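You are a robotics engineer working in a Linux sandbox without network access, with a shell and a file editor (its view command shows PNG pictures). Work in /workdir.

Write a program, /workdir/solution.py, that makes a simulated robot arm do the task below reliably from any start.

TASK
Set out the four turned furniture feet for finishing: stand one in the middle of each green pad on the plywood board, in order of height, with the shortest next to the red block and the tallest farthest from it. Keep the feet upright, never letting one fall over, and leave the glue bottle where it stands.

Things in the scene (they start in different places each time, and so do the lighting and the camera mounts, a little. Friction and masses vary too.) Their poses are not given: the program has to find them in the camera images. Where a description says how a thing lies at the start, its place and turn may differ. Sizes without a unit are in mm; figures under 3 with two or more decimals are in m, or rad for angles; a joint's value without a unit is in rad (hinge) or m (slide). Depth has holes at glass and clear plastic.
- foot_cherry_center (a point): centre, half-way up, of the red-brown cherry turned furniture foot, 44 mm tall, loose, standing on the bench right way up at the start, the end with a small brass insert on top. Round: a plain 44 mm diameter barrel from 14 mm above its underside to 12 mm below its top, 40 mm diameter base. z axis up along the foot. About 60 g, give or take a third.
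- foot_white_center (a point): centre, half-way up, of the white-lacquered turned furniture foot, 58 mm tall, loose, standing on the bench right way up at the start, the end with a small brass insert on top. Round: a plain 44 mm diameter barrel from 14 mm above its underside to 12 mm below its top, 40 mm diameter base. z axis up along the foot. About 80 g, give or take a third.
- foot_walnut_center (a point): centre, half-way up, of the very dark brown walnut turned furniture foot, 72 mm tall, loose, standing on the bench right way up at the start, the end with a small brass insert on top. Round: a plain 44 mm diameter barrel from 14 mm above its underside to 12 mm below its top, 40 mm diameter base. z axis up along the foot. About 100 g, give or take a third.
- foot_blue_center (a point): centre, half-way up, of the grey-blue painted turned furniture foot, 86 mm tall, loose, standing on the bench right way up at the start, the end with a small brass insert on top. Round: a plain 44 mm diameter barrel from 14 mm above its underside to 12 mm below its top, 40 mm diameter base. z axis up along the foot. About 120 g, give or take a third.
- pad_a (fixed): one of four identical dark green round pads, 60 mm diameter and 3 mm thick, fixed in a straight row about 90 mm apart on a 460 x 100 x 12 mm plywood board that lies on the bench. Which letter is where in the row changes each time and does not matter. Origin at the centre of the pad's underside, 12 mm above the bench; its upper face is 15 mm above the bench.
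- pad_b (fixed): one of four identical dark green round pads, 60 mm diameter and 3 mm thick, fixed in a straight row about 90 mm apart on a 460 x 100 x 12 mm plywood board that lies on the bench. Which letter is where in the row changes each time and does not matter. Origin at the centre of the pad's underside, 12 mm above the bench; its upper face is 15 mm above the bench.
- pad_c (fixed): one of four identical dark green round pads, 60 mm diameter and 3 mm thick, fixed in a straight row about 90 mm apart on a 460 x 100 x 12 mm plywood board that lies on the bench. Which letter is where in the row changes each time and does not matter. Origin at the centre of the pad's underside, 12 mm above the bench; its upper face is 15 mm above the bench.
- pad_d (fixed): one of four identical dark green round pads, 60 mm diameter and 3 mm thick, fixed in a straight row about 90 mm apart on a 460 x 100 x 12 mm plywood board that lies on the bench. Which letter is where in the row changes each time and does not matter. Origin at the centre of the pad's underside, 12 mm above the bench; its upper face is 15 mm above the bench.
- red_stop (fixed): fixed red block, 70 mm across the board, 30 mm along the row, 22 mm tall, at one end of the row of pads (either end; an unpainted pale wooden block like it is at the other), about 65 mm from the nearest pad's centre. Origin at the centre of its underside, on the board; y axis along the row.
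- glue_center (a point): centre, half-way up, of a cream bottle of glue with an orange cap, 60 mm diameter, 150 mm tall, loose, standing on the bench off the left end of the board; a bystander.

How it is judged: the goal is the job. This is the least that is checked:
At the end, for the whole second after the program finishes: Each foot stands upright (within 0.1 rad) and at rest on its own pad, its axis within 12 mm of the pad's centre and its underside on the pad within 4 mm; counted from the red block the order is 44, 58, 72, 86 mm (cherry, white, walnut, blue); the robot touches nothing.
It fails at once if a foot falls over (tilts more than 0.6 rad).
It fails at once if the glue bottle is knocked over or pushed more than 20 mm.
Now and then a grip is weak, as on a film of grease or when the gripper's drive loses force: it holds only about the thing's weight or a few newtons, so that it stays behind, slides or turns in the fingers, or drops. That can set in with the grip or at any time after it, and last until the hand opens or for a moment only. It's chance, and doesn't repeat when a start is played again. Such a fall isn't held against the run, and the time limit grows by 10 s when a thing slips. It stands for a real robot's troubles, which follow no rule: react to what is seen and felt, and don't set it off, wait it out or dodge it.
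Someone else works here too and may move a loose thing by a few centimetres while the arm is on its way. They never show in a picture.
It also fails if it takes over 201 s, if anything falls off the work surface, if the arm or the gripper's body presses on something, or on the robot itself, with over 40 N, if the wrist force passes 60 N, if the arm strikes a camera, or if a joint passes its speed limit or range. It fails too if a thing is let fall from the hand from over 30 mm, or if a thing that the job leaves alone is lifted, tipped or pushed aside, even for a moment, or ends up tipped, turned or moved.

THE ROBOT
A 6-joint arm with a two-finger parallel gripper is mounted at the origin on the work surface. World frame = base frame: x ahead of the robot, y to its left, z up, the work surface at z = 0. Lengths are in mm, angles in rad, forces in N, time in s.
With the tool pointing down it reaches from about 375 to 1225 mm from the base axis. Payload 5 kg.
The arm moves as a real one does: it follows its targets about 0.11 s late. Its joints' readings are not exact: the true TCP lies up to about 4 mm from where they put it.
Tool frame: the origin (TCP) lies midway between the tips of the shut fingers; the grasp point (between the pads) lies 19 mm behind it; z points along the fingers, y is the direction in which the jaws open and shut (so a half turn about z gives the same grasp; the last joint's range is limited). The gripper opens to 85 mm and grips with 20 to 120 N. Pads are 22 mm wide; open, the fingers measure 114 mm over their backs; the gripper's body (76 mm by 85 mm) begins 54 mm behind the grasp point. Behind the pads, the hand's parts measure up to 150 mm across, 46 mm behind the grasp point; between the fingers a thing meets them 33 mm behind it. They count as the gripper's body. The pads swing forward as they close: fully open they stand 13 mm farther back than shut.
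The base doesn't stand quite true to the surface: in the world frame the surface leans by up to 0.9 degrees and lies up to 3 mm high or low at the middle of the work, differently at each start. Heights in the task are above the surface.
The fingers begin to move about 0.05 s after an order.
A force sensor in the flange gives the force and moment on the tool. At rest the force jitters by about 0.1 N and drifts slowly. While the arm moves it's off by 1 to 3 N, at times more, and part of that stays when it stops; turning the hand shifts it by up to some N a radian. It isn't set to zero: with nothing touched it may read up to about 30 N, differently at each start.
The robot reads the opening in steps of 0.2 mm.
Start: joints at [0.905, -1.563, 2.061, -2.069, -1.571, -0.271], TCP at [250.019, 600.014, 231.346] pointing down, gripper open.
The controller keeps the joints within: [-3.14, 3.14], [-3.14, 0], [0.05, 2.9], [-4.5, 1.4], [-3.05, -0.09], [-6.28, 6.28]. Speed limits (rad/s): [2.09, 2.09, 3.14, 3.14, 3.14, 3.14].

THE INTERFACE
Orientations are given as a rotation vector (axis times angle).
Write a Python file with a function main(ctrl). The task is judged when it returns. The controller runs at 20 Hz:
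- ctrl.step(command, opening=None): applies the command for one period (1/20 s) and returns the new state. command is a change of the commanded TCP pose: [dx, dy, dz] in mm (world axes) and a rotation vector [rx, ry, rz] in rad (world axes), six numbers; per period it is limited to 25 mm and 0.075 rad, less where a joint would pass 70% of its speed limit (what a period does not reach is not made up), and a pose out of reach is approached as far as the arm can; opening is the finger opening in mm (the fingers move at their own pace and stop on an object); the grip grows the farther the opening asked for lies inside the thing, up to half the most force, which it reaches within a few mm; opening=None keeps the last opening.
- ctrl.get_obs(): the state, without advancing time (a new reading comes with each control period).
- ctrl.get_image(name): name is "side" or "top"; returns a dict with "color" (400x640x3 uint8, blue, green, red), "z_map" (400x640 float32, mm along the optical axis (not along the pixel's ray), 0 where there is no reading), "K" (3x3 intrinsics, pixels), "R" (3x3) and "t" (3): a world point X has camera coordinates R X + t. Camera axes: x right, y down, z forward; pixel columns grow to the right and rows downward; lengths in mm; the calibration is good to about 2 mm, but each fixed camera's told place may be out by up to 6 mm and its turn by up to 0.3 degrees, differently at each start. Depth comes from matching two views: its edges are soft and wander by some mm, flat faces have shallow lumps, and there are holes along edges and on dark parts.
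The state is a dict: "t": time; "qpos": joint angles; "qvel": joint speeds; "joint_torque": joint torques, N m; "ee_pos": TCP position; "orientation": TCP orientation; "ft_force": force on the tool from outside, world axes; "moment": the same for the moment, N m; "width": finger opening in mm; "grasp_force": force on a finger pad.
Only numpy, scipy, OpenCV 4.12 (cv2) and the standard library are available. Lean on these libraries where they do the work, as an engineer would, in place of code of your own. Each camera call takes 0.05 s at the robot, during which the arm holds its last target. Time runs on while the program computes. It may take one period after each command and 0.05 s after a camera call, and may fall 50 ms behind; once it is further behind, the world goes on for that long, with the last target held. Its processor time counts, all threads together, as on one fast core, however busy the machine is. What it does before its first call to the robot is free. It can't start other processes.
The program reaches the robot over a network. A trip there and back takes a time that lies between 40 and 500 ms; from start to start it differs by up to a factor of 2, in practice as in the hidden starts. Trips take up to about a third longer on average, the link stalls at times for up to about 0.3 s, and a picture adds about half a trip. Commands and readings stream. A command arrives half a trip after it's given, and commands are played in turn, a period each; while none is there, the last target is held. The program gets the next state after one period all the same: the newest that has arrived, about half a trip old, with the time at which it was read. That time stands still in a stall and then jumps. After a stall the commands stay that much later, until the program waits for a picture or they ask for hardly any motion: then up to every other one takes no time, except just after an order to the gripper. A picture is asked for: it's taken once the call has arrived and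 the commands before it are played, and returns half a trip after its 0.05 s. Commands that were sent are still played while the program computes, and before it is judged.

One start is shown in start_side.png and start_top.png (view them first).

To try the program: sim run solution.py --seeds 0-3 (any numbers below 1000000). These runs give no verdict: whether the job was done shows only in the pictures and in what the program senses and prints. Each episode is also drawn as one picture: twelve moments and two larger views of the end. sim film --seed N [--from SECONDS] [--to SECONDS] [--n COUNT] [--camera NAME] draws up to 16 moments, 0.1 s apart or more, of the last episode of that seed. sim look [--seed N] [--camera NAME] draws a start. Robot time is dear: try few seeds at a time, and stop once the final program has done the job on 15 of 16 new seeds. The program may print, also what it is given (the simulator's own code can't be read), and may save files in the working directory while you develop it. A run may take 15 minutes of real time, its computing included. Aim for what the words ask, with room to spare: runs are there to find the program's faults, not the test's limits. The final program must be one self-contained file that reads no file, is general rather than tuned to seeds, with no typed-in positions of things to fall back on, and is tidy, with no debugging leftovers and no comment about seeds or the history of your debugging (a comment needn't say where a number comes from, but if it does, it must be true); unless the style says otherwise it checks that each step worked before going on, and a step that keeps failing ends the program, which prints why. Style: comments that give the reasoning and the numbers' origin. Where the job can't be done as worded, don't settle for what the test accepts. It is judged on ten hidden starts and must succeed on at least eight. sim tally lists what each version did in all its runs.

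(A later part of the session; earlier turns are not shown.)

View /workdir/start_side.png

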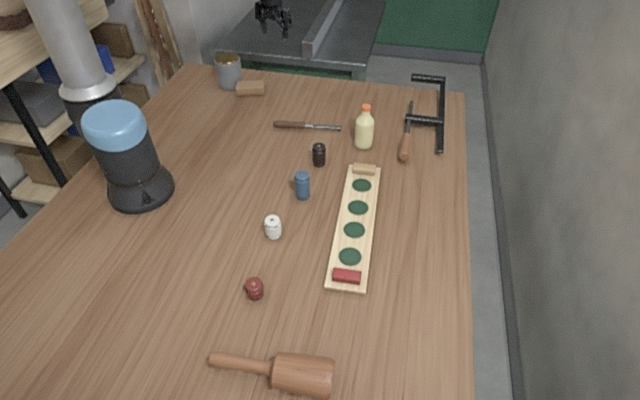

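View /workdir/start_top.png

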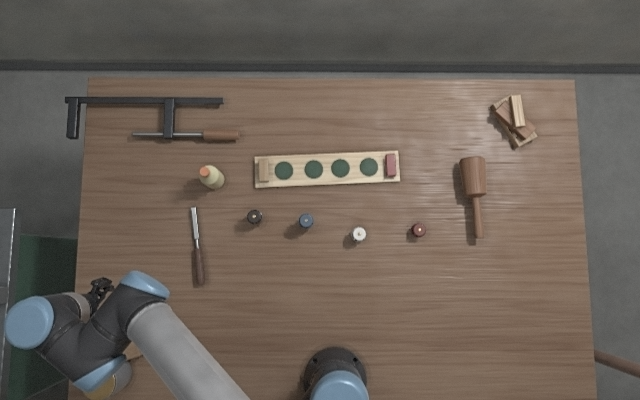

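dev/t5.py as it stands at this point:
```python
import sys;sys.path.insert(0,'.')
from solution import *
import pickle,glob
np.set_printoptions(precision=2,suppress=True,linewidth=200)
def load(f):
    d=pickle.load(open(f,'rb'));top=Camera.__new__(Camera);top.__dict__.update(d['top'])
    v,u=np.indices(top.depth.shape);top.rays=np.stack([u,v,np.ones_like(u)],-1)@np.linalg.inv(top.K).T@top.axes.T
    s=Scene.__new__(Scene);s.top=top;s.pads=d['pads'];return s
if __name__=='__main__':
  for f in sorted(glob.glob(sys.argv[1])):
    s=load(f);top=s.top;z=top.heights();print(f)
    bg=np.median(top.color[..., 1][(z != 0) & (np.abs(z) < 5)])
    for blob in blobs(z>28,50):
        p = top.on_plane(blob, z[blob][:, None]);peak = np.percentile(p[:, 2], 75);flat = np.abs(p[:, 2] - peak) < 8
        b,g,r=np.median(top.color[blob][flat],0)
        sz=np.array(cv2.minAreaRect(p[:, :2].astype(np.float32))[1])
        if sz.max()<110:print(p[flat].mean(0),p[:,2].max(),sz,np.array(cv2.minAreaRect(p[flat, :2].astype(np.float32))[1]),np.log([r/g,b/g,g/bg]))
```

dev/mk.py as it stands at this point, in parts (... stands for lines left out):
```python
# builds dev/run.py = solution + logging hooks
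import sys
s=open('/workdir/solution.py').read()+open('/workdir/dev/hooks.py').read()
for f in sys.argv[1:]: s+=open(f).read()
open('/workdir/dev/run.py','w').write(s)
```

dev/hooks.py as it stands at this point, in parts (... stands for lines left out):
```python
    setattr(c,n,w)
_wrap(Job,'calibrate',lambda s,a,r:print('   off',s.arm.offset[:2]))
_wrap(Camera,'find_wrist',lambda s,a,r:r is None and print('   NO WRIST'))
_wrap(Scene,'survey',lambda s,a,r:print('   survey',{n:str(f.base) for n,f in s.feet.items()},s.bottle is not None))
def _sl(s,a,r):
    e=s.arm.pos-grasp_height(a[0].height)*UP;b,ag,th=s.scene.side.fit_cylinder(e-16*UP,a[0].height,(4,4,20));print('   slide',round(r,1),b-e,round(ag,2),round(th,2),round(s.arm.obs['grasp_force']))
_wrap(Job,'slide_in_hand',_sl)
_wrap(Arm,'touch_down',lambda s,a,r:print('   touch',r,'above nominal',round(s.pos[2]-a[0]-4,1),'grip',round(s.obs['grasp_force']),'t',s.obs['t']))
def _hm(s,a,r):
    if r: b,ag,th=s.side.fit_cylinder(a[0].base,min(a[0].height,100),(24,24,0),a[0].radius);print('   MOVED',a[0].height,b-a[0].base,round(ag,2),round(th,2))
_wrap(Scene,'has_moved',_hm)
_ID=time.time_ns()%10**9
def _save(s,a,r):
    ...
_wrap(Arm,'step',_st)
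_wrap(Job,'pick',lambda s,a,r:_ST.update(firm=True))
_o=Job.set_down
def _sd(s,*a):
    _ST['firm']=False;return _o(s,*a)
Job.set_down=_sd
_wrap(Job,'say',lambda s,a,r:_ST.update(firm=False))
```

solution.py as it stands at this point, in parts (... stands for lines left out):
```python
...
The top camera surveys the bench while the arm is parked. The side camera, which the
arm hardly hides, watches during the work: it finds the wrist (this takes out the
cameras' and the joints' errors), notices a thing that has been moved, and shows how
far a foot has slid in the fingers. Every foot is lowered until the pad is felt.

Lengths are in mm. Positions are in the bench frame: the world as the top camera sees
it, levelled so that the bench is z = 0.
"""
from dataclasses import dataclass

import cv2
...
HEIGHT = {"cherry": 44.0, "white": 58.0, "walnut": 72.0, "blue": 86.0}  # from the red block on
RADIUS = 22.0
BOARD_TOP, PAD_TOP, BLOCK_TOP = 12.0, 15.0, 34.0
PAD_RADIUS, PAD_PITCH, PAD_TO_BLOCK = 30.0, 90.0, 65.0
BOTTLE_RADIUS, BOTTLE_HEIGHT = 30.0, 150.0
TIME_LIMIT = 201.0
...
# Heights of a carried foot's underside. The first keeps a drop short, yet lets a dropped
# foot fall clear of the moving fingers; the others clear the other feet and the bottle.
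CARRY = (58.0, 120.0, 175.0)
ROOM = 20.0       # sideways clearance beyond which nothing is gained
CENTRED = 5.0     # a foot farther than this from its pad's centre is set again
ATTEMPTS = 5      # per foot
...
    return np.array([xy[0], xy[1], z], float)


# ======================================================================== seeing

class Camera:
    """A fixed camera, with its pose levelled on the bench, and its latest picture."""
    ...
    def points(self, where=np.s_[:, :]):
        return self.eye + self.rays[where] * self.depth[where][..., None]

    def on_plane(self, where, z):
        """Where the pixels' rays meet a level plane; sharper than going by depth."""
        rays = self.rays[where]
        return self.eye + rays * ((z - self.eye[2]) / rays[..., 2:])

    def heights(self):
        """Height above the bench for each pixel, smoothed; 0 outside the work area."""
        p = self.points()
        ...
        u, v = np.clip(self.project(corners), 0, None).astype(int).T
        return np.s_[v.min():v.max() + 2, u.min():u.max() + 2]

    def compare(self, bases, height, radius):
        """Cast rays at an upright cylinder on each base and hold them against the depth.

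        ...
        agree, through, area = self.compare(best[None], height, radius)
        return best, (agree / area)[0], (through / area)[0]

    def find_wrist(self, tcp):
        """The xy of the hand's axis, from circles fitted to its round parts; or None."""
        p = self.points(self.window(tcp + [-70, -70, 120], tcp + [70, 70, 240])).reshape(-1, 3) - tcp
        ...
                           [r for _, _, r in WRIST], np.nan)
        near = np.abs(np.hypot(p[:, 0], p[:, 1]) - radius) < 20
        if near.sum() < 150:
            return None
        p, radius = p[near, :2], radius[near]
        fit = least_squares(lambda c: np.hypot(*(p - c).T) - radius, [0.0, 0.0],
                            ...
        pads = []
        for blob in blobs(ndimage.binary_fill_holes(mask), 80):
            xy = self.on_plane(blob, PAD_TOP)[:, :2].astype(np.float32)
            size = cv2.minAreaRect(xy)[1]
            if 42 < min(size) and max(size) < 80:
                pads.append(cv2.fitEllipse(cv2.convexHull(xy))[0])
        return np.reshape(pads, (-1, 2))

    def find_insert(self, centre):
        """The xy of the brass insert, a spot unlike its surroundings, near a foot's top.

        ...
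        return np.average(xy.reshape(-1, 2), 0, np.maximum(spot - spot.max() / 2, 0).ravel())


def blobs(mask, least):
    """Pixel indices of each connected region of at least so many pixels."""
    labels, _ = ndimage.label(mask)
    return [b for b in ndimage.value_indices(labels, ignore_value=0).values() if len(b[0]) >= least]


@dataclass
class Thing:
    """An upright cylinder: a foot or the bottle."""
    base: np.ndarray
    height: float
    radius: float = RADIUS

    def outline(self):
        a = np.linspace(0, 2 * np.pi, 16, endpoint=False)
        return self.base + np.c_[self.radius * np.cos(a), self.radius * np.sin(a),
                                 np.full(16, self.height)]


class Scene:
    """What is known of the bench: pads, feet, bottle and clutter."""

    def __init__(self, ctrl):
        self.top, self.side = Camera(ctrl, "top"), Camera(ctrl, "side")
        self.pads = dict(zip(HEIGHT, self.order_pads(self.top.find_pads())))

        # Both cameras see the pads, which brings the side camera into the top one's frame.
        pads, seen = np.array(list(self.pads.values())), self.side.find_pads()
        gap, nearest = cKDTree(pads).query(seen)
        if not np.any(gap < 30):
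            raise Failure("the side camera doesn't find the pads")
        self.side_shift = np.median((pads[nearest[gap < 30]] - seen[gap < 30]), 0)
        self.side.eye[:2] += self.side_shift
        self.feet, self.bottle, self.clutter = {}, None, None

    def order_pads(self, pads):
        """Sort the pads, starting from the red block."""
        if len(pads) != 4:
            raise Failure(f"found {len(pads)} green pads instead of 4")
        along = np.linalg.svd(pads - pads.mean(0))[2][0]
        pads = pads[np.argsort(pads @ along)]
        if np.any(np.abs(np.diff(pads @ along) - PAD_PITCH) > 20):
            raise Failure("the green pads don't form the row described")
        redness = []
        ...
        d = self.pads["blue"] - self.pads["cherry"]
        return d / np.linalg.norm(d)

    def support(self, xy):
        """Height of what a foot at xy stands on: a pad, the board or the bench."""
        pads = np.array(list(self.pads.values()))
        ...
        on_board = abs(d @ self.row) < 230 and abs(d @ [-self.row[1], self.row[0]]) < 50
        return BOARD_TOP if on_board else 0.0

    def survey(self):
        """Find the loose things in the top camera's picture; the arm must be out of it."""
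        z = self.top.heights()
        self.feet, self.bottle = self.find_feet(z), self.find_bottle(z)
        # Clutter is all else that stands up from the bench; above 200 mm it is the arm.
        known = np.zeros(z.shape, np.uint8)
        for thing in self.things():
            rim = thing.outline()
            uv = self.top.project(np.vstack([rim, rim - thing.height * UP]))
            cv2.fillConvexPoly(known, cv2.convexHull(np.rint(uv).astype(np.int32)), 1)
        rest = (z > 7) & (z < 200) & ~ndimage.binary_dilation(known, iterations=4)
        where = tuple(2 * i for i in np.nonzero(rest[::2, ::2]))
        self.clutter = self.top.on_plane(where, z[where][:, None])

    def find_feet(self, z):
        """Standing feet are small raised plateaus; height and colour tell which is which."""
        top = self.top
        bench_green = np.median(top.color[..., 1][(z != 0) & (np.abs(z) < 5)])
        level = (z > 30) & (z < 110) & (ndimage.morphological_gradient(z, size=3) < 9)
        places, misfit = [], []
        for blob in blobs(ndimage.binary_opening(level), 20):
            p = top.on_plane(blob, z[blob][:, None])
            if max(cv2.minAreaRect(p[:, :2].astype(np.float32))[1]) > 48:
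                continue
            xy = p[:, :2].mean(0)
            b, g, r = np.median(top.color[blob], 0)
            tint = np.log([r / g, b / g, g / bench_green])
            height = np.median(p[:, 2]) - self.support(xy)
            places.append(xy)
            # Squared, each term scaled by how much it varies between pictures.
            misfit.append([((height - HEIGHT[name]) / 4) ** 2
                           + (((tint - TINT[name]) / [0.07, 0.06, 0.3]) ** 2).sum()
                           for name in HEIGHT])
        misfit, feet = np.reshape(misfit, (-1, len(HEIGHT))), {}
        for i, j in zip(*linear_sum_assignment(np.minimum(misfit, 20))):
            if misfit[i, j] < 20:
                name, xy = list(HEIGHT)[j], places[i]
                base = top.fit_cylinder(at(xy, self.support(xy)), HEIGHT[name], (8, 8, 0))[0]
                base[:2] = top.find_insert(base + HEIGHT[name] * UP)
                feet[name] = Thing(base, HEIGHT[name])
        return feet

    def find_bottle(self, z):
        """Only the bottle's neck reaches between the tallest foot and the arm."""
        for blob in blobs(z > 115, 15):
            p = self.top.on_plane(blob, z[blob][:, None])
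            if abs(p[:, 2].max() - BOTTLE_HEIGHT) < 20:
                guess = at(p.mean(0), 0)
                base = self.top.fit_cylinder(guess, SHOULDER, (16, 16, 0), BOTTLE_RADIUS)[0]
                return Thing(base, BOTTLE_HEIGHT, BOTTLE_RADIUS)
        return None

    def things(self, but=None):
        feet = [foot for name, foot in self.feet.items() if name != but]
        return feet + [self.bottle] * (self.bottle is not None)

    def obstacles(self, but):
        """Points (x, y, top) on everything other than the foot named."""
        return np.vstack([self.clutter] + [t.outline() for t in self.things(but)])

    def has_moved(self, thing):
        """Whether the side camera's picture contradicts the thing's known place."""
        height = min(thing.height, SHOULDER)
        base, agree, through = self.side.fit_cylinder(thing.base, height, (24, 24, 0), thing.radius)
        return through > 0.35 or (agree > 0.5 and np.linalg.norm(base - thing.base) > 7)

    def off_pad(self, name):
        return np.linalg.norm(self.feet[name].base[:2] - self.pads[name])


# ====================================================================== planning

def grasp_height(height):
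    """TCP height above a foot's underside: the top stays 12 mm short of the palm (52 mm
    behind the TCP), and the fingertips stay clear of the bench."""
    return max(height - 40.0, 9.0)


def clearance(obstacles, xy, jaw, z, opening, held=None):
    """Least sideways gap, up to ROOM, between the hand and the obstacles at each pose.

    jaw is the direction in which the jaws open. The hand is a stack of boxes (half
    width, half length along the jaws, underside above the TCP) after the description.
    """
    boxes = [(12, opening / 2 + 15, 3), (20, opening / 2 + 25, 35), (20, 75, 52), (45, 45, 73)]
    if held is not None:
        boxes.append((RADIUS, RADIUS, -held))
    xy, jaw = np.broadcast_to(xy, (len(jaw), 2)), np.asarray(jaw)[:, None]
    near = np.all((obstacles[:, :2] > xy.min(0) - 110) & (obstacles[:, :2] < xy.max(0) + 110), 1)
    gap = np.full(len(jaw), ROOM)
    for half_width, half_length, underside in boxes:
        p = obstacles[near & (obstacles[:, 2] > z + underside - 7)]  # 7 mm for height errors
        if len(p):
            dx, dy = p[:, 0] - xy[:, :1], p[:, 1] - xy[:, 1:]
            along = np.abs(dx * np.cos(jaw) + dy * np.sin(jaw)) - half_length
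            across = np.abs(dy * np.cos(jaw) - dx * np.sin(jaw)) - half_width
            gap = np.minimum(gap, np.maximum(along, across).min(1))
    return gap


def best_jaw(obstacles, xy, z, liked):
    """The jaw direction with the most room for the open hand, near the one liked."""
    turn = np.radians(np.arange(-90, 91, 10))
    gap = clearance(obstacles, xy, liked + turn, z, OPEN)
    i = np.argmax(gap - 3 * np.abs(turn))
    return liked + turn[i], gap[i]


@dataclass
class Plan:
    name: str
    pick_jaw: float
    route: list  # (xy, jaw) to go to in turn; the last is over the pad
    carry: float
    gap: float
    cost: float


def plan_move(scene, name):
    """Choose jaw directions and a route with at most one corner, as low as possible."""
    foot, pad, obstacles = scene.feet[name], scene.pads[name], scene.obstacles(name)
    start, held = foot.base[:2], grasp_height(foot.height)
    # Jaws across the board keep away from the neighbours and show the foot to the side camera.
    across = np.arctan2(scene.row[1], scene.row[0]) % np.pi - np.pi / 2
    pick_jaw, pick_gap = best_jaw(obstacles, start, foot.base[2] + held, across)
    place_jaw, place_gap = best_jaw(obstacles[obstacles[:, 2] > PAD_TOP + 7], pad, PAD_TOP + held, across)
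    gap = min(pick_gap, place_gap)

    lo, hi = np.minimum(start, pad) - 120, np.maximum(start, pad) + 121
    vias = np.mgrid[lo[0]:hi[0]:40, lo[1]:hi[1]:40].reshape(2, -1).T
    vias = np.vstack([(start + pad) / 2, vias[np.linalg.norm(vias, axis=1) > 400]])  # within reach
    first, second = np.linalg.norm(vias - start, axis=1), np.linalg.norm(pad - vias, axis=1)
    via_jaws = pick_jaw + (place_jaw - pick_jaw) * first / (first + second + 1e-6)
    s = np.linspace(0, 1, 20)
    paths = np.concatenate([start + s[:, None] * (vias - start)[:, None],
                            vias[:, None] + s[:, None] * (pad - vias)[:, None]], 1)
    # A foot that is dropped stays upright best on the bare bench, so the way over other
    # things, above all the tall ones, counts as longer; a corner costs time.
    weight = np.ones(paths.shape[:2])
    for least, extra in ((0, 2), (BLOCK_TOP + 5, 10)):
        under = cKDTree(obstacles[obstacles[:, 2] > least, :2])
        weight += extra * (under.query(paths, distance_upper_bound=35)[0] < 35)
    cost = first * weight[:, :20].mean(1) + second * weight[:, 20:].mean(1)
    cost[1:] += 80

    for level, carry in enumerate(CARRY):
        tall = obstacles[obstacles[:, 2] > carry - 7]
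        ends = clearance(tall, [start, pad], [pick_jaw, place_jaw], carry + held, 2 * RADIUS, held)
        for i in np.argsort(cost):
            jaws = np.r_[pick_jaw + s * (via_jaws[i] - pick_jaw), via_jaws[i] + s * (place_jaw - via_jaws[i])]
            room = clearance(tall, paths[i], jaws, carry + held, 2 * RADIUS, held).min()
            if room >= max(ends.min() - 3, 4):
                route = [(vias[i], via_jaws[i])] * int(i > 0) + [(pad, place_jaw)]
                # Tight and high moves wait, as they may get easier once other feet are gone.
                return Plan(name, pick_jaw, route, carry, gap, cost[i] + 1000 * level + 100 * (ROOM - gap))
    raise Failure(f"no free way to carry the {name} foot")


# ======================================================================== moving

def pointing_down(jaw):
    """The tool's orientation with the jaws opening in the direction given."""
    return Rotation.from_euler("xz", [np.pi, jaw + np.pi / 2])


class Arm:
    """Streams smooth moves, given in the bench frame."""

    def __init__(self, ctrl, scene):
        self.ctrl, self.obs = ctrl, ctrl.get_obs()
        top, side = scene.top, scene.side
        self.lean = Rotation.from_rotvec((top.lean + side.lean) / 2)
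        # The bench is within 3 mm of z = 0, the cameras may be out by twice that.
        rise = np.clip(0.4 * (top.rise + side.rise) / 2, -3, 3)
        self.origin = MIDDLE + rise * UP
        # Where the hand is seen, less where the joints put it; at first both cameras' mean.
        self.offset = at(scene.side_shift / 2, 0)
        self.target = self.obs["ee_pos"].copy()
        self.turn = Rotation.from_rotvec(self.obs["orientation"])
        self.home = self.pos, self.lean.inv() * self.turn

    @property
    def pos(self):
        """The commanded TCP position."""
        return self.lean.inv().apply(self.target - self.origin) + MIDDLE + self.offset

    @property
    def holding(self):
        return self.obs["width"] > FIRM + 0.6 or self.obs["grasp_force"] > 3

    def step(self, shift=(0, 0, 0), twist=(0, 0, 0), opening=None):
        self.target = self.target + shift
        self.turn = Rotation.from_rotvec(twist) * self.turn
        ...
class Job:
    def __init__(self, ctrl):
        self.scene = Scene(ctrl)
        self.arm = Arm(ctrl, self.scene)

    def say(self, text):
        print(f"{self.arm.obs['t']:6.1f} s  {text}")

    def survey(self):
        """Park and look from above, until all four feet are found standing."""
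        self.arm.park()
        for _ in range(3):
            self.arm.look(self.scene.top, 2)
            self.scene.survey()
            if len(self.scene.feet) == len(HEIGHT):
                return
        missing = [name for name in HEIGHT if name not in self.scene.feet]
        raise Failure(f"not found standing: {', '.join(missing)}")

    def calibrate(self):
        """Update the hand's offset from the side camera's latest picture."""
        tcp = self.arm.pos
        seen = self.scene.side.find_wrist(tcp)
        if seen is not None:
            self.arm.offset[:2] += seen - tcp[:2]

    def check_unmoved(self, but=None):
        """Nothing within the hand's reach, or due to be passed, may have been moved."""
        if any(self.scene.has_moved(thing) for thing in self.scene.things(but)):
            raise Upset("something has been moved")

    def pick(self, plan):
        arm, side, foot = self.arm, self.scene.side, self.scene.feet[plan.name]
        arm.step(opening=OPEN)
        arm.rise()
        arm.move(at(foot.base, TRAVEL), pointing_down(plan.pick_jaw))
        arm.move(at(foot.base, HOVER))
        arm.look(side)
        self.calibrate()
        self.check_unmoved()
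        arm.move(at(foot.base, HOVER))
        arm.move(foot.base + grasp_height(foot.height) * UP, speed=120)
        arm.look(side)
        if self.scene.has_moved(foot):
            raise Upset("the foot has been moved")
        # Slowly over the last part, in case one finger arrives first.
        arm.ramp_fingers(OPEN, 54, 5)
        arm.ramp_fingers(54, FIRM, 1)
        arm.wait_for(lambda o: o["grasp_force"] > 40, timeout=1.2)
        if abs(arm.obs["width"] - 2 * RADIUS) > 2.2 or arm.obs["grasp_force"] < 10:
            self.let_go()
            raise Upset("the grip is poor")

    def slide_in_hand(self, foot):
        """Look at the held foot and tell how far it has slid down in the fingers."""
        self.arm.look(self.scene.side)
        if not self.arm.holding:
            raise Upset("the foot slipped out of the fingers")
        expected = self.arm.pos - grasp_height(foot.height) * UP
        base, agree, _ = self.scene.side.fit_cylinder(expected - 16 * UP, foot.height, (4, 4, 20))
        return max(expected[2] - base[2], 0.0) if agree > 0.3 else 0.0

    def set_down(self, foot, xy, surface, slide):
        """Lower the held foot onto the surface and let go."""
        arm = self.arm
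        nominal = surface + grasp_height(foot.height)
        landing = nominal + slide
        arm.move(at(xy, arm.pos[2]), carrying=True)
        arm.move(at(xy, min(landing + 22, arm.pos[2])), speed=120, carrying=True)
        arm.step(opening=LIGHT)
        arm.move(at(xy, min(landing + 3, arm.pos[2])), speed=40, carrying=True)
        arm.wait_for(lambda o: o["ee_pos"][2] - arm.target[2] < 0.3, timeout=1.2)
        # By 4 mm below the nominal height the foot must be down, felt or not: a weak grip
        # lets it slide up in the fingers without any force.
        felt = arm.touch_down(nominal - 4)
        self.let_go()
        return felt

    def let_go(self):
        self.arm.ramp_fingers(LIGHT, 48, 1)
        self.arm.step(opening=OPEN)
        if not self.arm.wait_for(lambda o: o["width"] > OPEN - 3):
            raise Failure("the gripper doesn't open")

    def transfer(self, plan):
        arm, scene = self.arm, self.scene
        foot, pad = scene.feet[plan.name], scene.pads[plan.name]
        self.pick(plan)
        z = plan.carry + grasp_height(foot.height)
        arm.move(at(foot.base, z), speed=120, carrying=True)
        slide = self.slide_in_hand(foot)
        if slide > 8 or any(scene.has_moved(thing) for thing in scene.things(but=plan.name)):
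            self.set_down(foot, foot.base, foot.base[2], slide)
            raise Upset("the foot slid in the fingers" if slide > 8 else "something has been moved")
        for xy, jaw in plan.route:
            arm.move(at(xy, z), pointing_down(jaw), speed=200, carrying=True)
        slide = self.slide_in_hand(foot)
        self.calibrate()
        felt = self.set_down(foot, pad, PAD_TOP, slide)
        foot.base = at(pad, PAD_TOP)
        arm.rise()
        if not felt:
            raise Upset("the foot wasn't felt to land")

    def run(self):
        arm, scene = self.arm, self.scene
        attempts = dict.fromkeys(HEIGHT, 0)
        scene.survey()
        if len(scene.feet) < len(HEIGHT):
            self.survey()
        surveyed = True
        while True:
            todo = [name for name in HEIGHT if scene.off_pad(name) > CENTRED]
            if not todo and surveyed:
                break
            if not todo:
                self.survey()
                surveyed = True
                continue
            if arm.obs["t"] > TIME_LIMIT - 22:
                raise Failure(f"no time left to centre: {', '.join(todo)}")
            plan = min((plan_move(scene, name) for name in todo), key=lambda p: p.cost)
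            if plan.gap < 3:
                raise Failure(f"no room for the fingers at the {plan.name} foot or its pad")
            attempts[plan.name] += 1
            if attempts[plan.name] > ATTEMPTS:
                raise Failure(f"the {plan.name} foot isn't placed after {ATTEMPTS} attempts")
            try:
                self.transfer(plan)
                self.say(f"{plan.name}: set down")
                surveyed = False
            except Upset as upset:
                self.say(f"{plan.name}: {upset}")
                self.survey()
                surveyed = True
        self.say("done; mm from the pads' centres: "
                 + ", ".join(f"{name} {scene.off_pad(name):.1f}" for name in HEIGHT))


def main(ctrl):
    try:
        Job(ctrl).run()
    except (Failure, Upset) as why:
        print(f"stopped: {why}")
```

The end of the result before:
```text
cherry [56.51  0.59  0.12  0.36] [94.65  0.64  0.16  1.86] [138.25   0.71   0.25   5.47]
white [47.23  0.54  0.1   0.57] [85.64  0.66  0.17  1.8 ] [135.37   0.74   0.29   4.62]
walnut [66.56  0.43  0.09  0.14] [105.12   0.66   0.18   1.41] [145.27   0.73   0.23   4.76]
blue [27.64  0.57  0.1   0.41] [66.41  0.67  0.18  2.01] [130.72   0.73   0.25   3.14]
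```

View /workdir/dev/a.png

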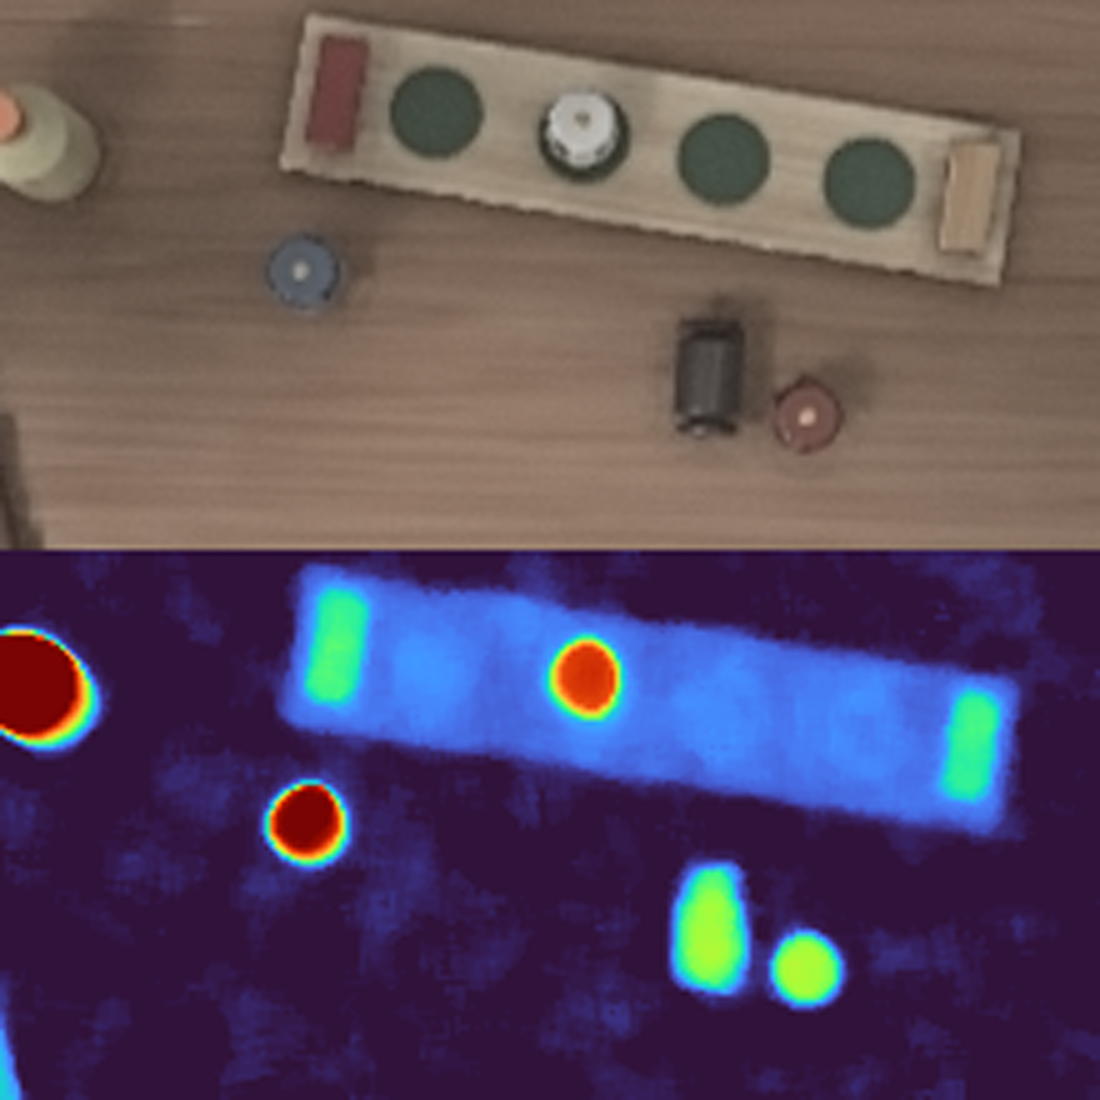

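```bash
cd /workdir; cp solution.py dev/v1.py; python3 - <<'E'
s=open('solution.py').read()
def rep(a,b):
    global s
    assert s.count(a)==1,a
    s=s.replace(a,b)
def between(a,b,new):
    global s
    i=s.index(a);j=s.index(b,i);s=s[:i]+new+s[j:]
rep("from dataclasses import dataclass","from dataclasses import dataclass, field, replace")
rep('''far a foot has slid in the fingers. Every foot is lowered until the pad is felt.
''','''far a foot has slid in the fingers. Every foot is lowered until the pad is felt. After
any surprise the bench is surveyed again; a foot that a weak grip has let topple is
stood up first.
''')
# Thing goes before the camera
between("@dataclass\nclass Thing:","class Scene:","")
rep('''# ======================================================================== seeing
''','''@dataclass
class Thing:
    """A cylinder, either a foot or the bottle; base is the centre of its lower end."""
    base: np.ndarray
    height: float
    radius: float = RADIUS
    axis: np.ndarray = field(default_factory=UP.copy)

    @property
    def fallen(self):
        return self.axis[2] < 0.5

    @property
    def centre(self):
        return self.base + self.axis * self.height / 2

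    @property
    def frame(self):
        """Rotation matrix whose last column is the axis."""
        return Rotation.align_vectors(self.axis, UP)[0].as_matrix()

    def rings(self):
        """Points around both ends and the middle."""
        a, z = np.meshgrid(np.arange(16) * np.pi / 8, np.linspace(0, self.height, 3))
        ring = np.stack([self.radius * np.cos(a), self.radius * np.sin(a), z], -1)
        return self.base + ring.reshape(-1, 3) @ self.frame.T

    def outline(self):
        """Its footprint as obstacle points (x, y, top)."""
        p = self.rings()
        p[:, 2] = p[:, 2].max()
        return p if self.fallen else p[:16]


# ======================================================================== seeing
''')
between("    def on_plane(","    def heights(",'''    def on_plane(self, where, level, normal=UP):
        """Where the pixels' rays meet the plane normal . p = level; sharper than depth."""
        rays = self.rays[where]
        return self.eye + rays * ((level - self.eye @ normal) / (rays @ normal))[..., None]

''')
s=s.replace("z[blob][:, None]","z[blob]").replace("z[where][:, None]","z[where]")
between("    def compare(","    def find_wrist(",'''    def compare(self, thing, shifts):
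        """Cast rays at the thing, shifted in each way given, and hold them against the depth.

        Returns pixel counts: those that agree, those that see through the thing, and
        all. Nearer readings count as neither, since something may stand in front.
        """
        rings, frame = thing.rings(), thing.frame
        win = self.window(rings.min(0) + shifts.min(0), rings.max(0) + shifts.max(0))
        ok = np.isfinite(self.depth[win])
        d = (self.rays[win][ok] @ frame + 1e-9).astype(np.float32)
        o = ((self.eye - thing.base - shifts) @ frame).astype(np.float32)
        a = (d[:, :2] ** 2).sum(1)
        mid = -(o[:, :1] * d[:, 0] + o[:, 1:2] * d[:, 1]) / a
        miss = o[:, :1] * d[:, 1] - o[:, 1:2] * d[:, 0]
        half = np.sqrt(np.maximum(thing.radius ** 2 - miss ** 2 / a, 0) / a)
        ends = -o[:, 2:] / d[:, 2], (thing.height - o[:, 2:]) / d[:, 2]
        enter = np.maximum(mid - half, np.minimum(*ends))
        hit = enter < np.minimum(mid + half, np.maximum(*ends))
        gap = self.depth[win][ok].astype(np.float32) - enter
        agree = np.exp(-0.5 * (gap / 7) ** 2) * hit  # 7 mm: about twice the depth's noise
        through = np.clip((gap - 10) / 15, 0, 1) * hit
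        return agree.sum(1), through.sum(1), np.maximum(hit.sum(1), 1)

    def fit(self, thing, reach):
        """The shift within reach (x, y, z) that suits the picture best, and the shares of
        pixels that then agree (about 0.7 in full view) and see through the thing (0.15)."""
        thing = replace(thing, height=min(thing.height, SHOULDER))
        best = np.zeros(3)
        for step, span in ((4.0, reach), (1.5, np.minimum(reach, 4.5))):
            grid = np.meshgrid(*[np.arange(-s, s + 0.1, step) for s in span])
            shifts = best + np.stack(grid, -1).reshape(-1, 3)
            agree, through, area = self.compare(thing, shifts)
            score = (agree - through) / area.mean()
            weight = np.exp((score - score.max()) / 0.02)  # averages over the near-best
            best = weight @ shifts / weight.sum()
        agree, through, area = self.compare(thing, best[None])
        return best, (agree / area)[0], (through / area)[0]

''')
between("    def find_insert(","def blobs(",'''    def find_insert(self, centre, normal=UP):
        """The spot least like its surroundings near the centre of a foot's end, and its
        contrast. On the top end that is the brass insert (measured: 27 to 145 levels)."""
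        win = self.window(centre - 24, centre + 24)
        p = self.on_plane(win, centre @ normal, normal).reshape(-1, 3)
        patch = self.color[win]
        spot = cv2.GaussianBlur(patch, (0, 0), 0.7) - cv2.medianBlur(patch, 5)
        spot = np.linalg.norm(spot, axis=-1).ravel() * (np.linalg.norm(p - centre, axis=1) < 9)
        return np.average(p, 0, np.maximum(spot - spot.max() / 2, 1e-9)), spot.max()


''')
between("    def support(","    def things(",'''    def support(self, xy, measured):
        """Height of what a foot at xy rests on: a pad, the board or the bench. Within
        10 mm of the board's edge it may be either, and the height measured decides."""
        pads = np.array(list(self.pads.values()))
        if np.linalg.norm(pads - xy, axis=1).min() < PAD_RADIUS:
            return PAD_TOP
        d = xy - pads.mean(0)
        outside = max(np.abs([d @ self.row, d @ [-self.row[1], self.row[0]]]) - BOARD_HALF)
        on_board = measured > BOARD_TOP / 2 if abs(outside) < 10 else outside < 0
        return BOARD_TOP if on_board else 0.0

    def survey(self):
        """Find the loose things in the top camera's picture; the arm must be out of it."""
        z = self.top.heights()
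        self.bench_green = np.median(self.top.color[..., 1][(z != 0) & (np.abs(z) < 5)])
        self.feet, self.bottle = self.find_standing(z), self.find_bottle(z)
        for name in HEIGHT:
            if name not in self.feet and (foot := self.find_fallen(z, name)) is not None:
                self.feet[name] = foot
        # Clutter is all else that stands up from the bench; above 200 mm it is the arm.
        rest = (z > 7) & (z < 200) & ~self.covered(4)
        where = tuple(2 * i for i in np.nonzero(rest[::2, ::2]))
        self.clutter = self.top.on_plane(where, z[where])

    def covered(self, margin):
        """The top camera's pixels that show a known thing, grown by so many pixels."""
        mask = np.zeros(self.top.depth.shape, np.uint8)
        for thing in self.things():
            uv = np.rint(self.top.project(thing.rings())).astype(np.int32)
            cv2.fillConvexPoly(mask, cv2.convexHull(uv), 1)
        return ndimage.binary_dilation(mask, iterations=margin)

    def colour_misfit(self, blob, name):
        """Squared, each term scaled by how much it varies between pictures."""
        b, g, r = np.median(self.top.color[blob], 0)
        tint = np.log([r / g, b / g, g / self.bench_green])
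        return (((tint - TINT[name]) / [0.07, 0.06, 0.3]) ** 2).sum()

    def find_standing(self, z):
        """Standing feet are small raised plateaus; height and colour tell which is which."""
        top, limit = self.top, 20.0
        level = (z > 30) & (z < 110) & (ndimage.morphological_gradient(z, size=3) < 9)
        guesses, misfit = [], []
        for blob in blobs(ndimage.binary_opening(level), 20):
            p = top.on_plane(blob, z[blob])
            if max(extent(p)) > 48:
                continue
            xy, peak = p[:, :2].mean(0), np.median(p[:, 2])
            for name, height in HEIGHT.items():
                guess = Thing(at(xy, self.support(xy, peak - height)), height)
                error = peak - guess.base[2] - height
                guesses.append(guess)
                misfit.append(limit if abs(error) > 9 else (error / 4) ** 2 + self.colour_misfit(blob, name))
        misfit, feet = np.minimum(np.reshape(misfit, (-1, len(HEIGHT))), limit), {}
        for i, j in zip(*linear_sum_assignment(misfit)):
            if misfit[i, j] == limit:
                continue
            foot = guesses[i * len(HEIGHT) + j]
            foot.base += top.fit(foot, (8, 8, 0))[0]
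            # Depth edges wander by some mm; the insert doesn't.
            insert, contrast = top.find_insert(foot.base + foot.height * UP)
            if contrast > 15:
                foot.base[:2] = insert[:2]
            # The shortest foot is as tall lying as standing, so its insert has to show.
            if foot.height > 2 * RADIUS or contrast > 35:
                feet[list(HEIGHT)[j]] = foot
        return feet

    def find_fallen(self, z, name):
        """The foot lying on its side, or None. Which end is its top isn't known yet."""
        height, found = HEIGHT[name], []
        for blob in blobs((z > 30) & (z < 70) & ~self.covered(1), 40):
            p = self.top.on_plane(blob, z[blob])
            crest = np.percentile(p[:, 2], 85)
            if crest > 38 and max(extent(p)) < height + 20:
                found.append((self.colour_misfit(blob, name), p.mean(0)[:2], crest))
        misfit, xy, crest = min(found, key=lambda f: f[0], default=(np.inf, None, None))
        if misfit > 20:
            return None
        centre = at(xy, self.support(xy, crest - 2 * RADIUS) + RADIUS)
        fits = []
        for angle in np.radians(np.arange(0, 180, 6)):
            axis = np.array([np.cos(angle), np.sin(angle), 0.0])
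            foot = Thing(centre - axis * height / 2, height, axis=axis)
            shift, agree, through = self.top.fit(foot, (4, 4, 0))
            fits.append((agree - through, replace(foot, base=foot.base + shift)))
        return max(fits, key=lambda f: f[0])[1]

    def find_bottle(self, z):
        """Only the bottle's neck reaches between the tallest foot and the arm."""
        for blob in blobs(z > 115, 15):
            p = self.top.on_plane(blob, z[blob])
            if abs(p[:, 2].max() - BOTTLE_HEIGHT) < 20:
                bottle = Thing(at(p.mean(0), 0), BOTTLE_HEIGHT, BOTTLE_RADIUS)
                bottle.base += self.top.fit(bottle, (16, 16, 0))[0]
                return bottle
        return None

''')
between("        height = min(thing.height, SHOULDER)\n        base","# ====================================================================== planning",'''        shift, agree, through = self.side.fit(thing, (24, 24, 0))
        return through > 0.35 or (agree > 0.5 and np.linalg.norm(shift) > 7)

    def off_pad(self, name):
        foot = self.feet[name]
        return np.inf if foot.fallen else np.linalg.norm(foot.base[:2] - self.pads[name])


''')
rep('''def blobs(''','''def extent(points):
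    """Sides of the smallest rectangle around the points, seen from above."""
    return cv2.minAreaRect(points[:, :2].astype(np.float32))[1]


def blobs(''')
rep("            size = cv2.minAreaRect(xy)[1]\n","            size = extent(xy)\n")
rep("PAD_RADIUS, PAD_PITCH","BOARD_HALF = np.array([230.0, 50.0])\nPAD_RADIUS, PAD_PITCH")
rep("self.feet, self.bottle, self.clutter = {}, None, None","self.feet, self.bottle, self.clutter, self.bench_green = {}, None, None, None")
rep("ROOM = 20.0 ","LYING_GRASP = 13.0  # TCP above a lying foot's underside: tips below its axis, above the board\nROOM = 20.0 ")
rep('''# ======================================================================== moving
''','''def plan_rescue(scene, name):
    """The jaw direction for a fallen foot, the room for the hand there, and a spot clear
    enough for the hand to lean 45 degrees either way along y."""
    foot, obstacles = scene.feet[name], scene.obstacles(name)
    underside = foot.centre[2] - RADIUS
    jaw = np.arctan2(foot.axis[1], foot.axis[0]) % np.pi - np.pi / 2
    higher = obstacles[obstacles[:, 2] > underside + LYING_GRASP + 5]
    gap = clearance(higher, foot.centre[:2], [jaw], underside + LYING_GRASP, OPEN)[0]
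    spots = np.mgrid[420:600:20, -240:241:30].reshape(2, -1).T.astype(float)
    d = np.abs(obstacles[:, :2] - spots[:, None])
    room = np.maximum(d[..., 0] - 80, d[..., 1] - 70 - obstacles[:, 2]).min(1)
    i = np.argmax(np.minimum(room, 2 * ROOM) - 0.01 * np.linalg.norm(spots - foot.centre[:2], axis=1))
    return jaw, min(gap, room[i]), spots[i]


# ======================================================================== moving
''')
between("    def survey(self):\n        \"\"\"Park","def main(",'''    def survey(self):
        """Park and look from above, until all four feet are found."""
        self.arm.park()
        for _ in range(3):
            self.arm.look(self.scene.top, 2)
            self.scene.survey()
            if len(self.scene.feet) == len(HEIGHT):
                return
        missing = [name for name in HEIGHT if name not in self.scene.feet]
        raise Failure(f"can't find these feet: {', '.join(missing)}")

    def calibrate(self):
        """Update the hand's offset from the side camera's latest picture."""
        tcp = self.arm.pos
        seen = self.scene.side.find_wrist(tcp)
        if seen is not None:
            self.arm.offset[:2] += seen - tcp[:2]

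    def anything_moved(self, but=None):
        return any(self.scene.has_moved(thing) for thing in self.scene.things(but))

    def pick(self, foot, tcp, jaw):
        """Grip the foot from above, making sure on the way that all is still in place."""
        arm, side = self.arm, self.scene.side
        arm.step(opening=OPEN)
        arm.rise()
        arm.move(at(tcp, TRAVEL), pointing_down(jaw))
        arm.move(at(tcp, HOVER))
        arm.look(side)
        self.calibrate()
        if self.anything_moved():
            raise Upset("something has been moved")
        arm.move(at(tcp, HOVER))
        arm.move(tcp, speed=120)
        arm.look(side)
        if self.scene.has_moved(foot):
            raise Upset("the foot has been moved")
        self.grip()

    def grip(self):
        arm = self.arm
        arm.ramp_fingers(OPEN, 54, 5)
        arm.ramp_fingers(54, FIRM, 1)  # slowly, in case one finger arrives first
        arm.wait_for(lambda o: o["grasp_force"] > 40, timeout=1.2)
        if abs(arm.obs["width"] - 2 * RADIUS) > 2.2 or arm.obs["grasp_force"] < 10:
            self.let_go()
            raise Upset("the grip is poor")

    def let_go(self):
        self.arm.ramp_fingers(LIGHT, 48, 1)
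        self.arm.step(opening=OPEN)
        if not self.arm.wait_for(lambda o: o["width"] > OPEN - 3):
            raise Failure("the gripper doesn't open")

    def look_at_hand(self):
        self.arm.look(self.scene.side)
        if not self.arm.holding:
            raise Upset("the foot slipped out of the fingers")

    def slide_in_hand(self, foot):
        """Look at the held foot and tell how far it has slid down in the fingers."""
        self.look_at_hand()
        halfway = 16.0  # a foot that slides twice this far has left the pads
        guess = replace(foot, base=self.arm.pos - (grasp_height(foot.height) + halfway) * UP)
        shift, agree, _ = self.scene.side.fit(guess, (4, 4, 20))
        return max(halfway - shift[2], 0.0) if agree > 0.3 else 0.0

    def set_down(self, tcp, early=0.0, late=4.0):
        """Lower the held foot and let go; tells whether it was felt to land.

        It should land with the TCP at tcp, but may do so early or late by the heights
        given. Past that it must be down even if unfelt: in a weak grip it slides up
        between the fingers with next to no force.
        """
        arm, landing = self.arm, tcp[2] + early
        arm.move(at(tcp, arm.pos[2]), carrying=True)
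        arm.move(at(tcp, min(landing + 22, arm.pos[2])), speed=120, carrying=True)
        arm.step(opening=LIGHT)
        arm.move(at(tcp, min(landing + 3, arm.pos[2])), speed=40, carrying=True)
        arm.wait_for(lambda o: o["ee_pos"][2] - arm.target[2] < 0.3, timeout=1.2)
        felt = arm.touch_down(tcp[2] - late)
        self.let_go()
        return felt

    def transfer(self, plan):
        """Take a standing foot to its pad."""
        arm, scene = self.arm, self.scene
        foot, pad = scene.feet[plan.name], at(scene.pads[plan.name], PAD_TOP)
        held = grasp_height(foot.height)
        self.pick(foot, foot.base + held * UP, plan.pick_jaw)
        arm.move(at(foot.base, plan.carry + held), speed=120, carrying=True)
        slide = self.slide_in_hand(foot)
        if slide > 9 or self.anything_moved(but=plan.name):
            self.set_down(foot.base + held * UP, slide)
            raise Upset("the foot slid in the fingers" if slide > 9 else "something has been moved")
        for xy, jaw in plan.route:
            arm.move(at(xy, plan.carry + held), pointing_down(jaw), speed=200, carrying=True)
        slide = self.slide_in_hand(foot)
        self.calibrate()
        felt = self.set_down(pad + held * UP, slide)
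        foot.base = pad
        arm.rise()
        if not felt:
            raise Upset("the foot wasn't felt to land")

    def stand_up(self, name, jaw, spot):
        """Stand a fallen foot up at a clear spot on the bench."""
        arm, foot = self.arm, self.scene.feet[name]
        self.pick(foot, foot.centre + (LYING_GRASP - RADIUS) * UP, jaw)
        arm.move(at(foot.centre, TRAVEL), speed=200, carrying=True)
        arm.move(at(spot, TRAVEL), pointing_down(0), speed=200, carrying=True)
        arm.move(at(spot, 50), speed=200, carrying=True)

        # The foot now lies along y. Each end is shown to the side camera, at -y, in turn.
        y = np.array([0.0, 1.0, 0.0])
        contrast = []
        for turns in ([], [-np.pi / 2, -np.pi]):
            for angle in turns:
                arm.move(arm.pos, pointing_down(angle), carrying=True)
            self.look_at_hand()
            end = arm.pos + (RADIUS - LYING_GRASP) * UP - y * foot.height / 2
            contrast.append(self.scene.side.find_insert(end, y)[1])
        to_top = y if contrast[0] > contrast[1] else -y
        self.set_down(at(spot, LYING_GRASP), early=3)

        # Gripped leaning 45 degrees towards its top, it stands after a quarter turn, with
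        # the hand leaning the other way and still clear of the bench. With the TCP 31 mm
        # from the top end and 11 mm up, that end's rim stays 7 mm short of the palm.
        def leaning(angle):
            return Rotation.from_rotvec(angle * np.cross(UP, to_top)) * pointing_down(-np.pi)

        held = foot.height - 31
        tcp = at(spot, 11) + to_top * (held - foot.height / 2)
        arm.move(tcp, speed=60)
        arm.move(tcp, leaning(np.pi / 4))
        self.grip()
        arm.move(at(tcp, held + 45), speed=120, carrying=True)
        arm.move(arm.pos, leaning(-np.pi / 4), carrying=True)
        self.set_down(at(tcp, held), early=5, late=min(held - 8, 10))
        arm.rise()
        arm.move(arm.pos, pointing_down(-np.pi))

    def next_step(self, todo):
        """Standing feet go first where they can, which makes room around a fallen one."""
        scene = self.scene
        plans = [plan_move(scene, name) for name in todo if not scene.feet[name].fallen]
        plans = [plan for plan in plans if plan is not None and plan.gap >= 3]
        if plans:
            plan = min(plans, key=lambda p: p.cost)
            self.count_attempt(plan.name)
            self.transfer(plan)
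            self.surveyed = False
            self.say(f"{plan.name} foot set on its pad")
            return
        for name in todo:
            if scene.feet[name].fallen:
                jaw, gap, spot = plan_rescue(scene, name)
                if gap >= 3:
                    self.count_attempt(name)
                    self.say(f"standing the fallen {name} foot up")
                    self.stand_up(name, jaw, spot)
                    self.survey()
                    return
        raise Failure(f"no room for the hand to move these feet: {', '.join(todo)}")

    def count_attempt(self, name):
        self.attempts[name] += 1
        if self.attempts[name] > ATTEMPTS:
            raise Failure(f"the {name} foot isn't in place after {ATTEMPTS} attempts")

    def run(self):
        scene = self.scene
        scene.survey()
        if len(scene.feet) < len(HEIGHT):
            self.survey()
        while True:
            todo = [name for name in HEIGHT if scene.off_pad(name) > CENTRED]
            if not todo and self.surveyed:
                break
            if todo and self.arm.obs["t"] > TIME_LIMIT - 22:  # one move takes up to 20 s
                raise Failure(f"no time left for these feet: {', '.join(todo)}")
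            try:
                self.next_step(todo) if todo else self.survey()
            except Upset as upset:
                self.say(f"{upset}; looking again")
                self.survey()
        self.say("done; mm from the pads' centres: "
                 + ", ".join(f"{name} {scene.off_pad(name):.1f}" for name in HEIGHT))


''')
rep('''        self.arm = Arm(ctrl, self.scene)
''','''        self.arm = Arm(ctrl, self.scene)
        self.attempts = dict.fromkeys(HEIGHT, 0)
        self.surveyed = True  # no foot has been placed since the last survey
''')
rep('''            if len(self.scene.feet) == len(HEIGHT):
                return
''','''            if len(self.scene.feet) == len(HEIGHT):
                self.surveyed = True
                return
''')
rep('''                self.next_step(todo) if todo else self.survey()
''','''                if todo:
                    self.next_step(todo)
                else:
                    self.survey()
''')
rep('''    raise Failure(f"no free way to carry the {name} foot")''','''    return None''')
rep('''at most one corner, as low as possible."""''','''at most one corner, as low as possible;
    None if there is no free way."""''')
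open('solution.py','w').write(s)

h=open('dev/hooks.py').read()
import re
i=h.index('def _sl(');j=h.index("_wrap(Job,'slide_in_hand'")
h=h[:i]+"def _sl(s,a,r): print('   slide',round(r,1),round(s.arm.obs['grasp_force']))\n"+h[j:]
i=h.index("    if r: b,ag");j=h.index("_wrap(Scene,'has_moved'")
h=h[:i]+"    if r: print('   MOVED',a[0].height,s.side.fit(a[0],(24,24,0)))\n"+h[j:]
h=h.replace("{n:str(f.base) for n,f in s.feet.items()}","{n:str(f.base)+(str(f.axis) if f.fallen else '') for n,f in s.feet.items()}")
h=h.replace("def _sd(s,*a):\n    _ST['firm']=False;return _o(s,*a)","def _sd(s,*a,**k):\n    _ST['firm']=False;return _o(s,*a,**k)")
h+='''
def _fi(s,a,r):
    if s.name=='side':
        print('   end',r[0]-a[0],round(r[1]));cv2.imwrite(f'/workdir/dev/end_{_ID}_{time.time_ns()}.png',cv2.resize(s.color[s.window(a[0]-50,a[0]+50)],(240,240),interpolation=cv2.INTER_CUBIC))
_wrap(Camera,'find_insert',_fi)
'''
open('dev/hooks.py','w').write(h)
E
cat > dev/t8.py <<'E'
import sys;sys.path.insert(0,'dev')
from t5 import *
import time
for f in sorted(glob.glob('dev/sv/*')):
    s=load(f);t=time.time();s.survey();old=pickle.load(open(f,'rb'))['feet']
    for n in HEIGHT:
        if n not in s.feet: print(f,'missing',n)
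        elif n not in old or np.linalg.norm(old[n]-s.feet[n].base)>.7: print(f,n,old.get(n),s.feet[n],time.time()-t, s.feet[n].fallen and plan_rescue(s,n))
E
python3 dev/t8.py
cat > dev/inj2.py <<'E'

# lays the first-picked foot (chosen by camera mount, so it varies) on its side to exercise the rescue
_run=Job.run
def _r(s):
    sc,arm=s.scene,s.arm;sc.survey()
    k=int(abs(sc.pads['blue'][0])*7)%4 if NAME is None else NAME
    name=list(HEIGHT)[k];f=sc.feet[name];held=grasp_height(f.height)
    jaw,_=best_jaw(sc.obstacles(name),f.base[:2],held,0)
    s.pick(f,f.base+held*UP,jaw);arm.move(at(f.base,150),carrying=True)
    ob=sc.obstacles(name);spots=np.mgrid[430:520:20, -240:241:30].reshape(2, -1).T.astype(float);d=np.abs(ob[:, :2] - spots[:, None])
    spot=spots[np.argmax(np.linalg.norm(d,axis=-1).min(1))];a=(sc.pads['blue'][1]*3)%2-1
    T=Rotation.from_rotvec(np.array([np.cos(a),np.sin(a),0])*(1.0 if k%2 else -1.0))*pointing_down(a)
    arm.move(at(spot,150),T);arm.move(at(spot,max(held*.54+26,40)),speed=100);s.let_go();s.survey();print('   LAID',name)
    _run(s)
Job.run=_r
NAME=None
E
python3 dev/mk.py dev/inj2.py; sim run dev/run.py --seeds 12-14 | grep -v -e '   off' -e weak -e slide
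```

```text
dev/sv/105160001_5.pkl walnut [587.03 -11.49   0.  ] Thing(base=array([584.87, -11.02,  12.  ]), height=72.0, radius=22.0, axis=array([0., 0., 1.])) 0.13071918487548828 False
dev/sv/174150682_4.pkl walnut None Thing(base=array([408.51, -30.08,  22.  ]), height=72.0, radius=22.0, axis=array([1., 0., 0.])) 0.20351791381835938 (np.float64(-1.5707963267948966), np.float64(-12.166601229045735), array([ 420., -240.]))
dev/sv/174150682_5.pkl walnut None Thing(base=array([409.69, -30.5 ,  22.  ]), height=72.0, radius=22.0, axis=array([1., 0., 0.])) 0.2985243797302246 (np.float64(-1.5707963267948966), np.float64(-11.251062625037697), array([ 420., -240.]))
dev/sv/174150682_6.pkl walnut None Thing(base=array([479.61, -34.61,  22.  ]), height=72.0, radius=22.0, axis=array([-0.99,  0.1 ,  0.  ])) 0.19970107078552246 (np.float64(1.4660765716752366), np.float64(-17.274446080610534), array([ 420., -240.]))
dev/sv/750275206_1.pkl blue None Thing(base=array([662.44, 157.74,  15.  ]), height=86.0, radius=22.0, axis=array([0., 0., 1.])) 0.12238168716430664 False
dev/sv/750275206_2.pkl blue None Thing(base=array([662.49, 157.77,  15.  ]), height=86.0, radius=22.0, axis=array([0., 0., 1.])) 0.12130355834960938 False
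seed 12: ran (117.18 s, 0.21 s of it while the program computed)
  peaks (forces smoothed over 0.04 s; joint_speed as a share of its limit): {'wrist_N': 17.83, 'joint_speed': 0.39}
  printed:
    [ WARN:0@153.802] global loadsave.cpp:1063 imwrite_ Unsupported depth image for selected encoder is fallbacked to CV_8U.
       survey {'cherry': '[509.5 145.4   0. ]', 'walnut': '[ 456.2 -213.     0. ]', 'white': '[450.9  18.1   0. ]', 'blue': '[435.5 -92.9   0. ]'} True
       id 465849942
       survey {'walnut': '[ 456.2 -213.     0. ]', 'white': '[451.1  17.8   0. ]', 'blue': '[435.6 -93.    0. ]', 'cherry': '[431.8 255.3  22. ][0. 1. 0.]'} True
       LAID cherry
       survey {'walnut': '[ 456.2 -213.     0. ]', 'white': '[451.1  17.8   0. ]', 'blue': '[435.6 -93.    0. ]', 'cherry': '[431.8 255.3  22. ][0. 1. 0.]'} True
       touch True above nominal 0.4 grip 12 t 30.85
      32.5 s  white foot set on its pad
       touch True above nominal 0.4 grip 12 t 44.5083
      46.1 s  blue foot set on its pad
       touch True above nominal 0.1 grip 12 t 58.6583
      60.2 s  walnut foot set on its pad
      60.2 s  standing the fallen cherry foot up
       end [ 0.5 -0.  -4.3] 8
       end [1.8 0.  3.9] 61
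       touch True above nominal 0.2 grip 17 t 79.25
       touch True above nominal 4.7 grip 15 t 89.25
       survey {'blue': '[ 651.5 -141.4   15. ]', 'walnut': '[649.3 -46.1  15. ]', 'white': '[646.7  37.7  15. ]', 'cherry': '[443.2 262.3   0. ]'} True
       touch True above nominal 0.4 grip 9 t 110.975
     112.7 s  cherry foot set on its pad
       survey {'blue': '[ 651.5 -141.3   15. ]', 'walnut': '[649.1 -46.2  15. ]', 'white': '[646.6  37.7  15. ]', 'cherry': '[642.3 127.8  15. ]'} True
     115.8 s  done; mm from the pads' centres: cherry 2.0, white 2.8, walnut 0.8, blue 2.5
seed 13: ran (6.48 s)
  peaks (forces smoothed over 0.04 s; joint_speed as a share of its limit): {'wrist_N': 1.3, 'joint_speed': 0.34}; upsets: ['foot_cherry was moved 32 mm at 4.4 s']
  printed:
       survey {'cherry': '[471.8  23.    0. ]', 'white': '[456.1 -73.8   0. ]', 'walnut': '[ 396.2 -253.4    0. ]', 'blue': '[386.7 221.    0. ]'} True
       id 172588484
       MOVED 44.0 (array([-17.2, -28. ,   0. ]), np.float64(0.6682300693941432), np.float64(0.08870098290853942))
    stopped: something has been moved
seed 14: ran (130.02 s, 0.24 s of it while the program computed)
  peaks (forces smoothed over 0.04 s; joint_speed as a share of its limit): {'wrist_N': 14.95, 'joint_speed': 0.58}
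  printed:
    [ WARN:0@166.883] global loadsave.cpp:1063 imwrite_ Unsupported depth image for selected encoder is fallbacked to CV_8U.
       survey {'blue': '[561.2 312.    0. ]', 'white': '[495.6 -47.5   0. ]', 'cherry': '[490.3 117.1   0. ]', 'walnut': '[ 352.  -333.1    0. ]'} True
       id 689247579
       survey {'blue': '[561.2 312.1   0. ]', 'cherry': '[490.2 117.1   0. ]', 'white': '[495.3 -47.4   0. ]', 'walnut': '[ 427.4 -249.3   22. ][0.2 1.  0. ]'} True
       LAID walnut
       survey {'blue': '[561.2 312.1   0. ]', 'cherry': '[490.2 117.1   0. ]', 'white': '[495.3 -47.4   0. ]', 'walnut': '[ 427.4 -249.3   22. ][0.2 1.  0. ]'} True
       touch True above nominal 0.3 grip 11 t 34.9333
      36.6 s  white foot set on its pad
       touch True above nominal 0.2 grip 9 t 50.475
      52.1 s  cherry foot set on its pad
       touch True above nominal -0.6 grip 12 t 68.8
      70.4 s  blue foot set on its pad
      70.4 s  standing the fallen walnut foot up
       end [ 0.9 -0.  -0.4] 7
       end [-0.5 -0.   3.4] 68
       touch True above nominal 0.3 grip 17 t 89.1
       touch True above nominal 9.7 grip 12 t 99.6417
       survey {'cherry': '[642.3  10.6  15. ]', 'white': '[639.5 -80.7  15. ]', 'blue': '[ 638.6 -256.8   15. ]', 'walnut': '[ 440.8 -202.4    0. ]'} True
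       touch True above nominal 0.4 grip 11 t 122.7667
     124.3 s  walnut foot set on its pad
       survey {'cherry': '[642.4  10.6  15. ]', 'white': '[639.5 -80.6  15. ]', 'walnut': '[ 638.4 -169.    15. ]', 'blue': '[ 638.6 -256.9   15. ]'} True
     128.6 s  done; mm from the pads' centres: cherry 1.8, white 3.1, walnut 0.5, blue 2.8
seed 12 drawn, picture: /workdir/pics/film_28_12.png
seed 13 drawn, picture: /workdir/pics/film_28_13.png
seed 14 drawn, picture: /workdir/pics/film_28_14.png
3 run
```

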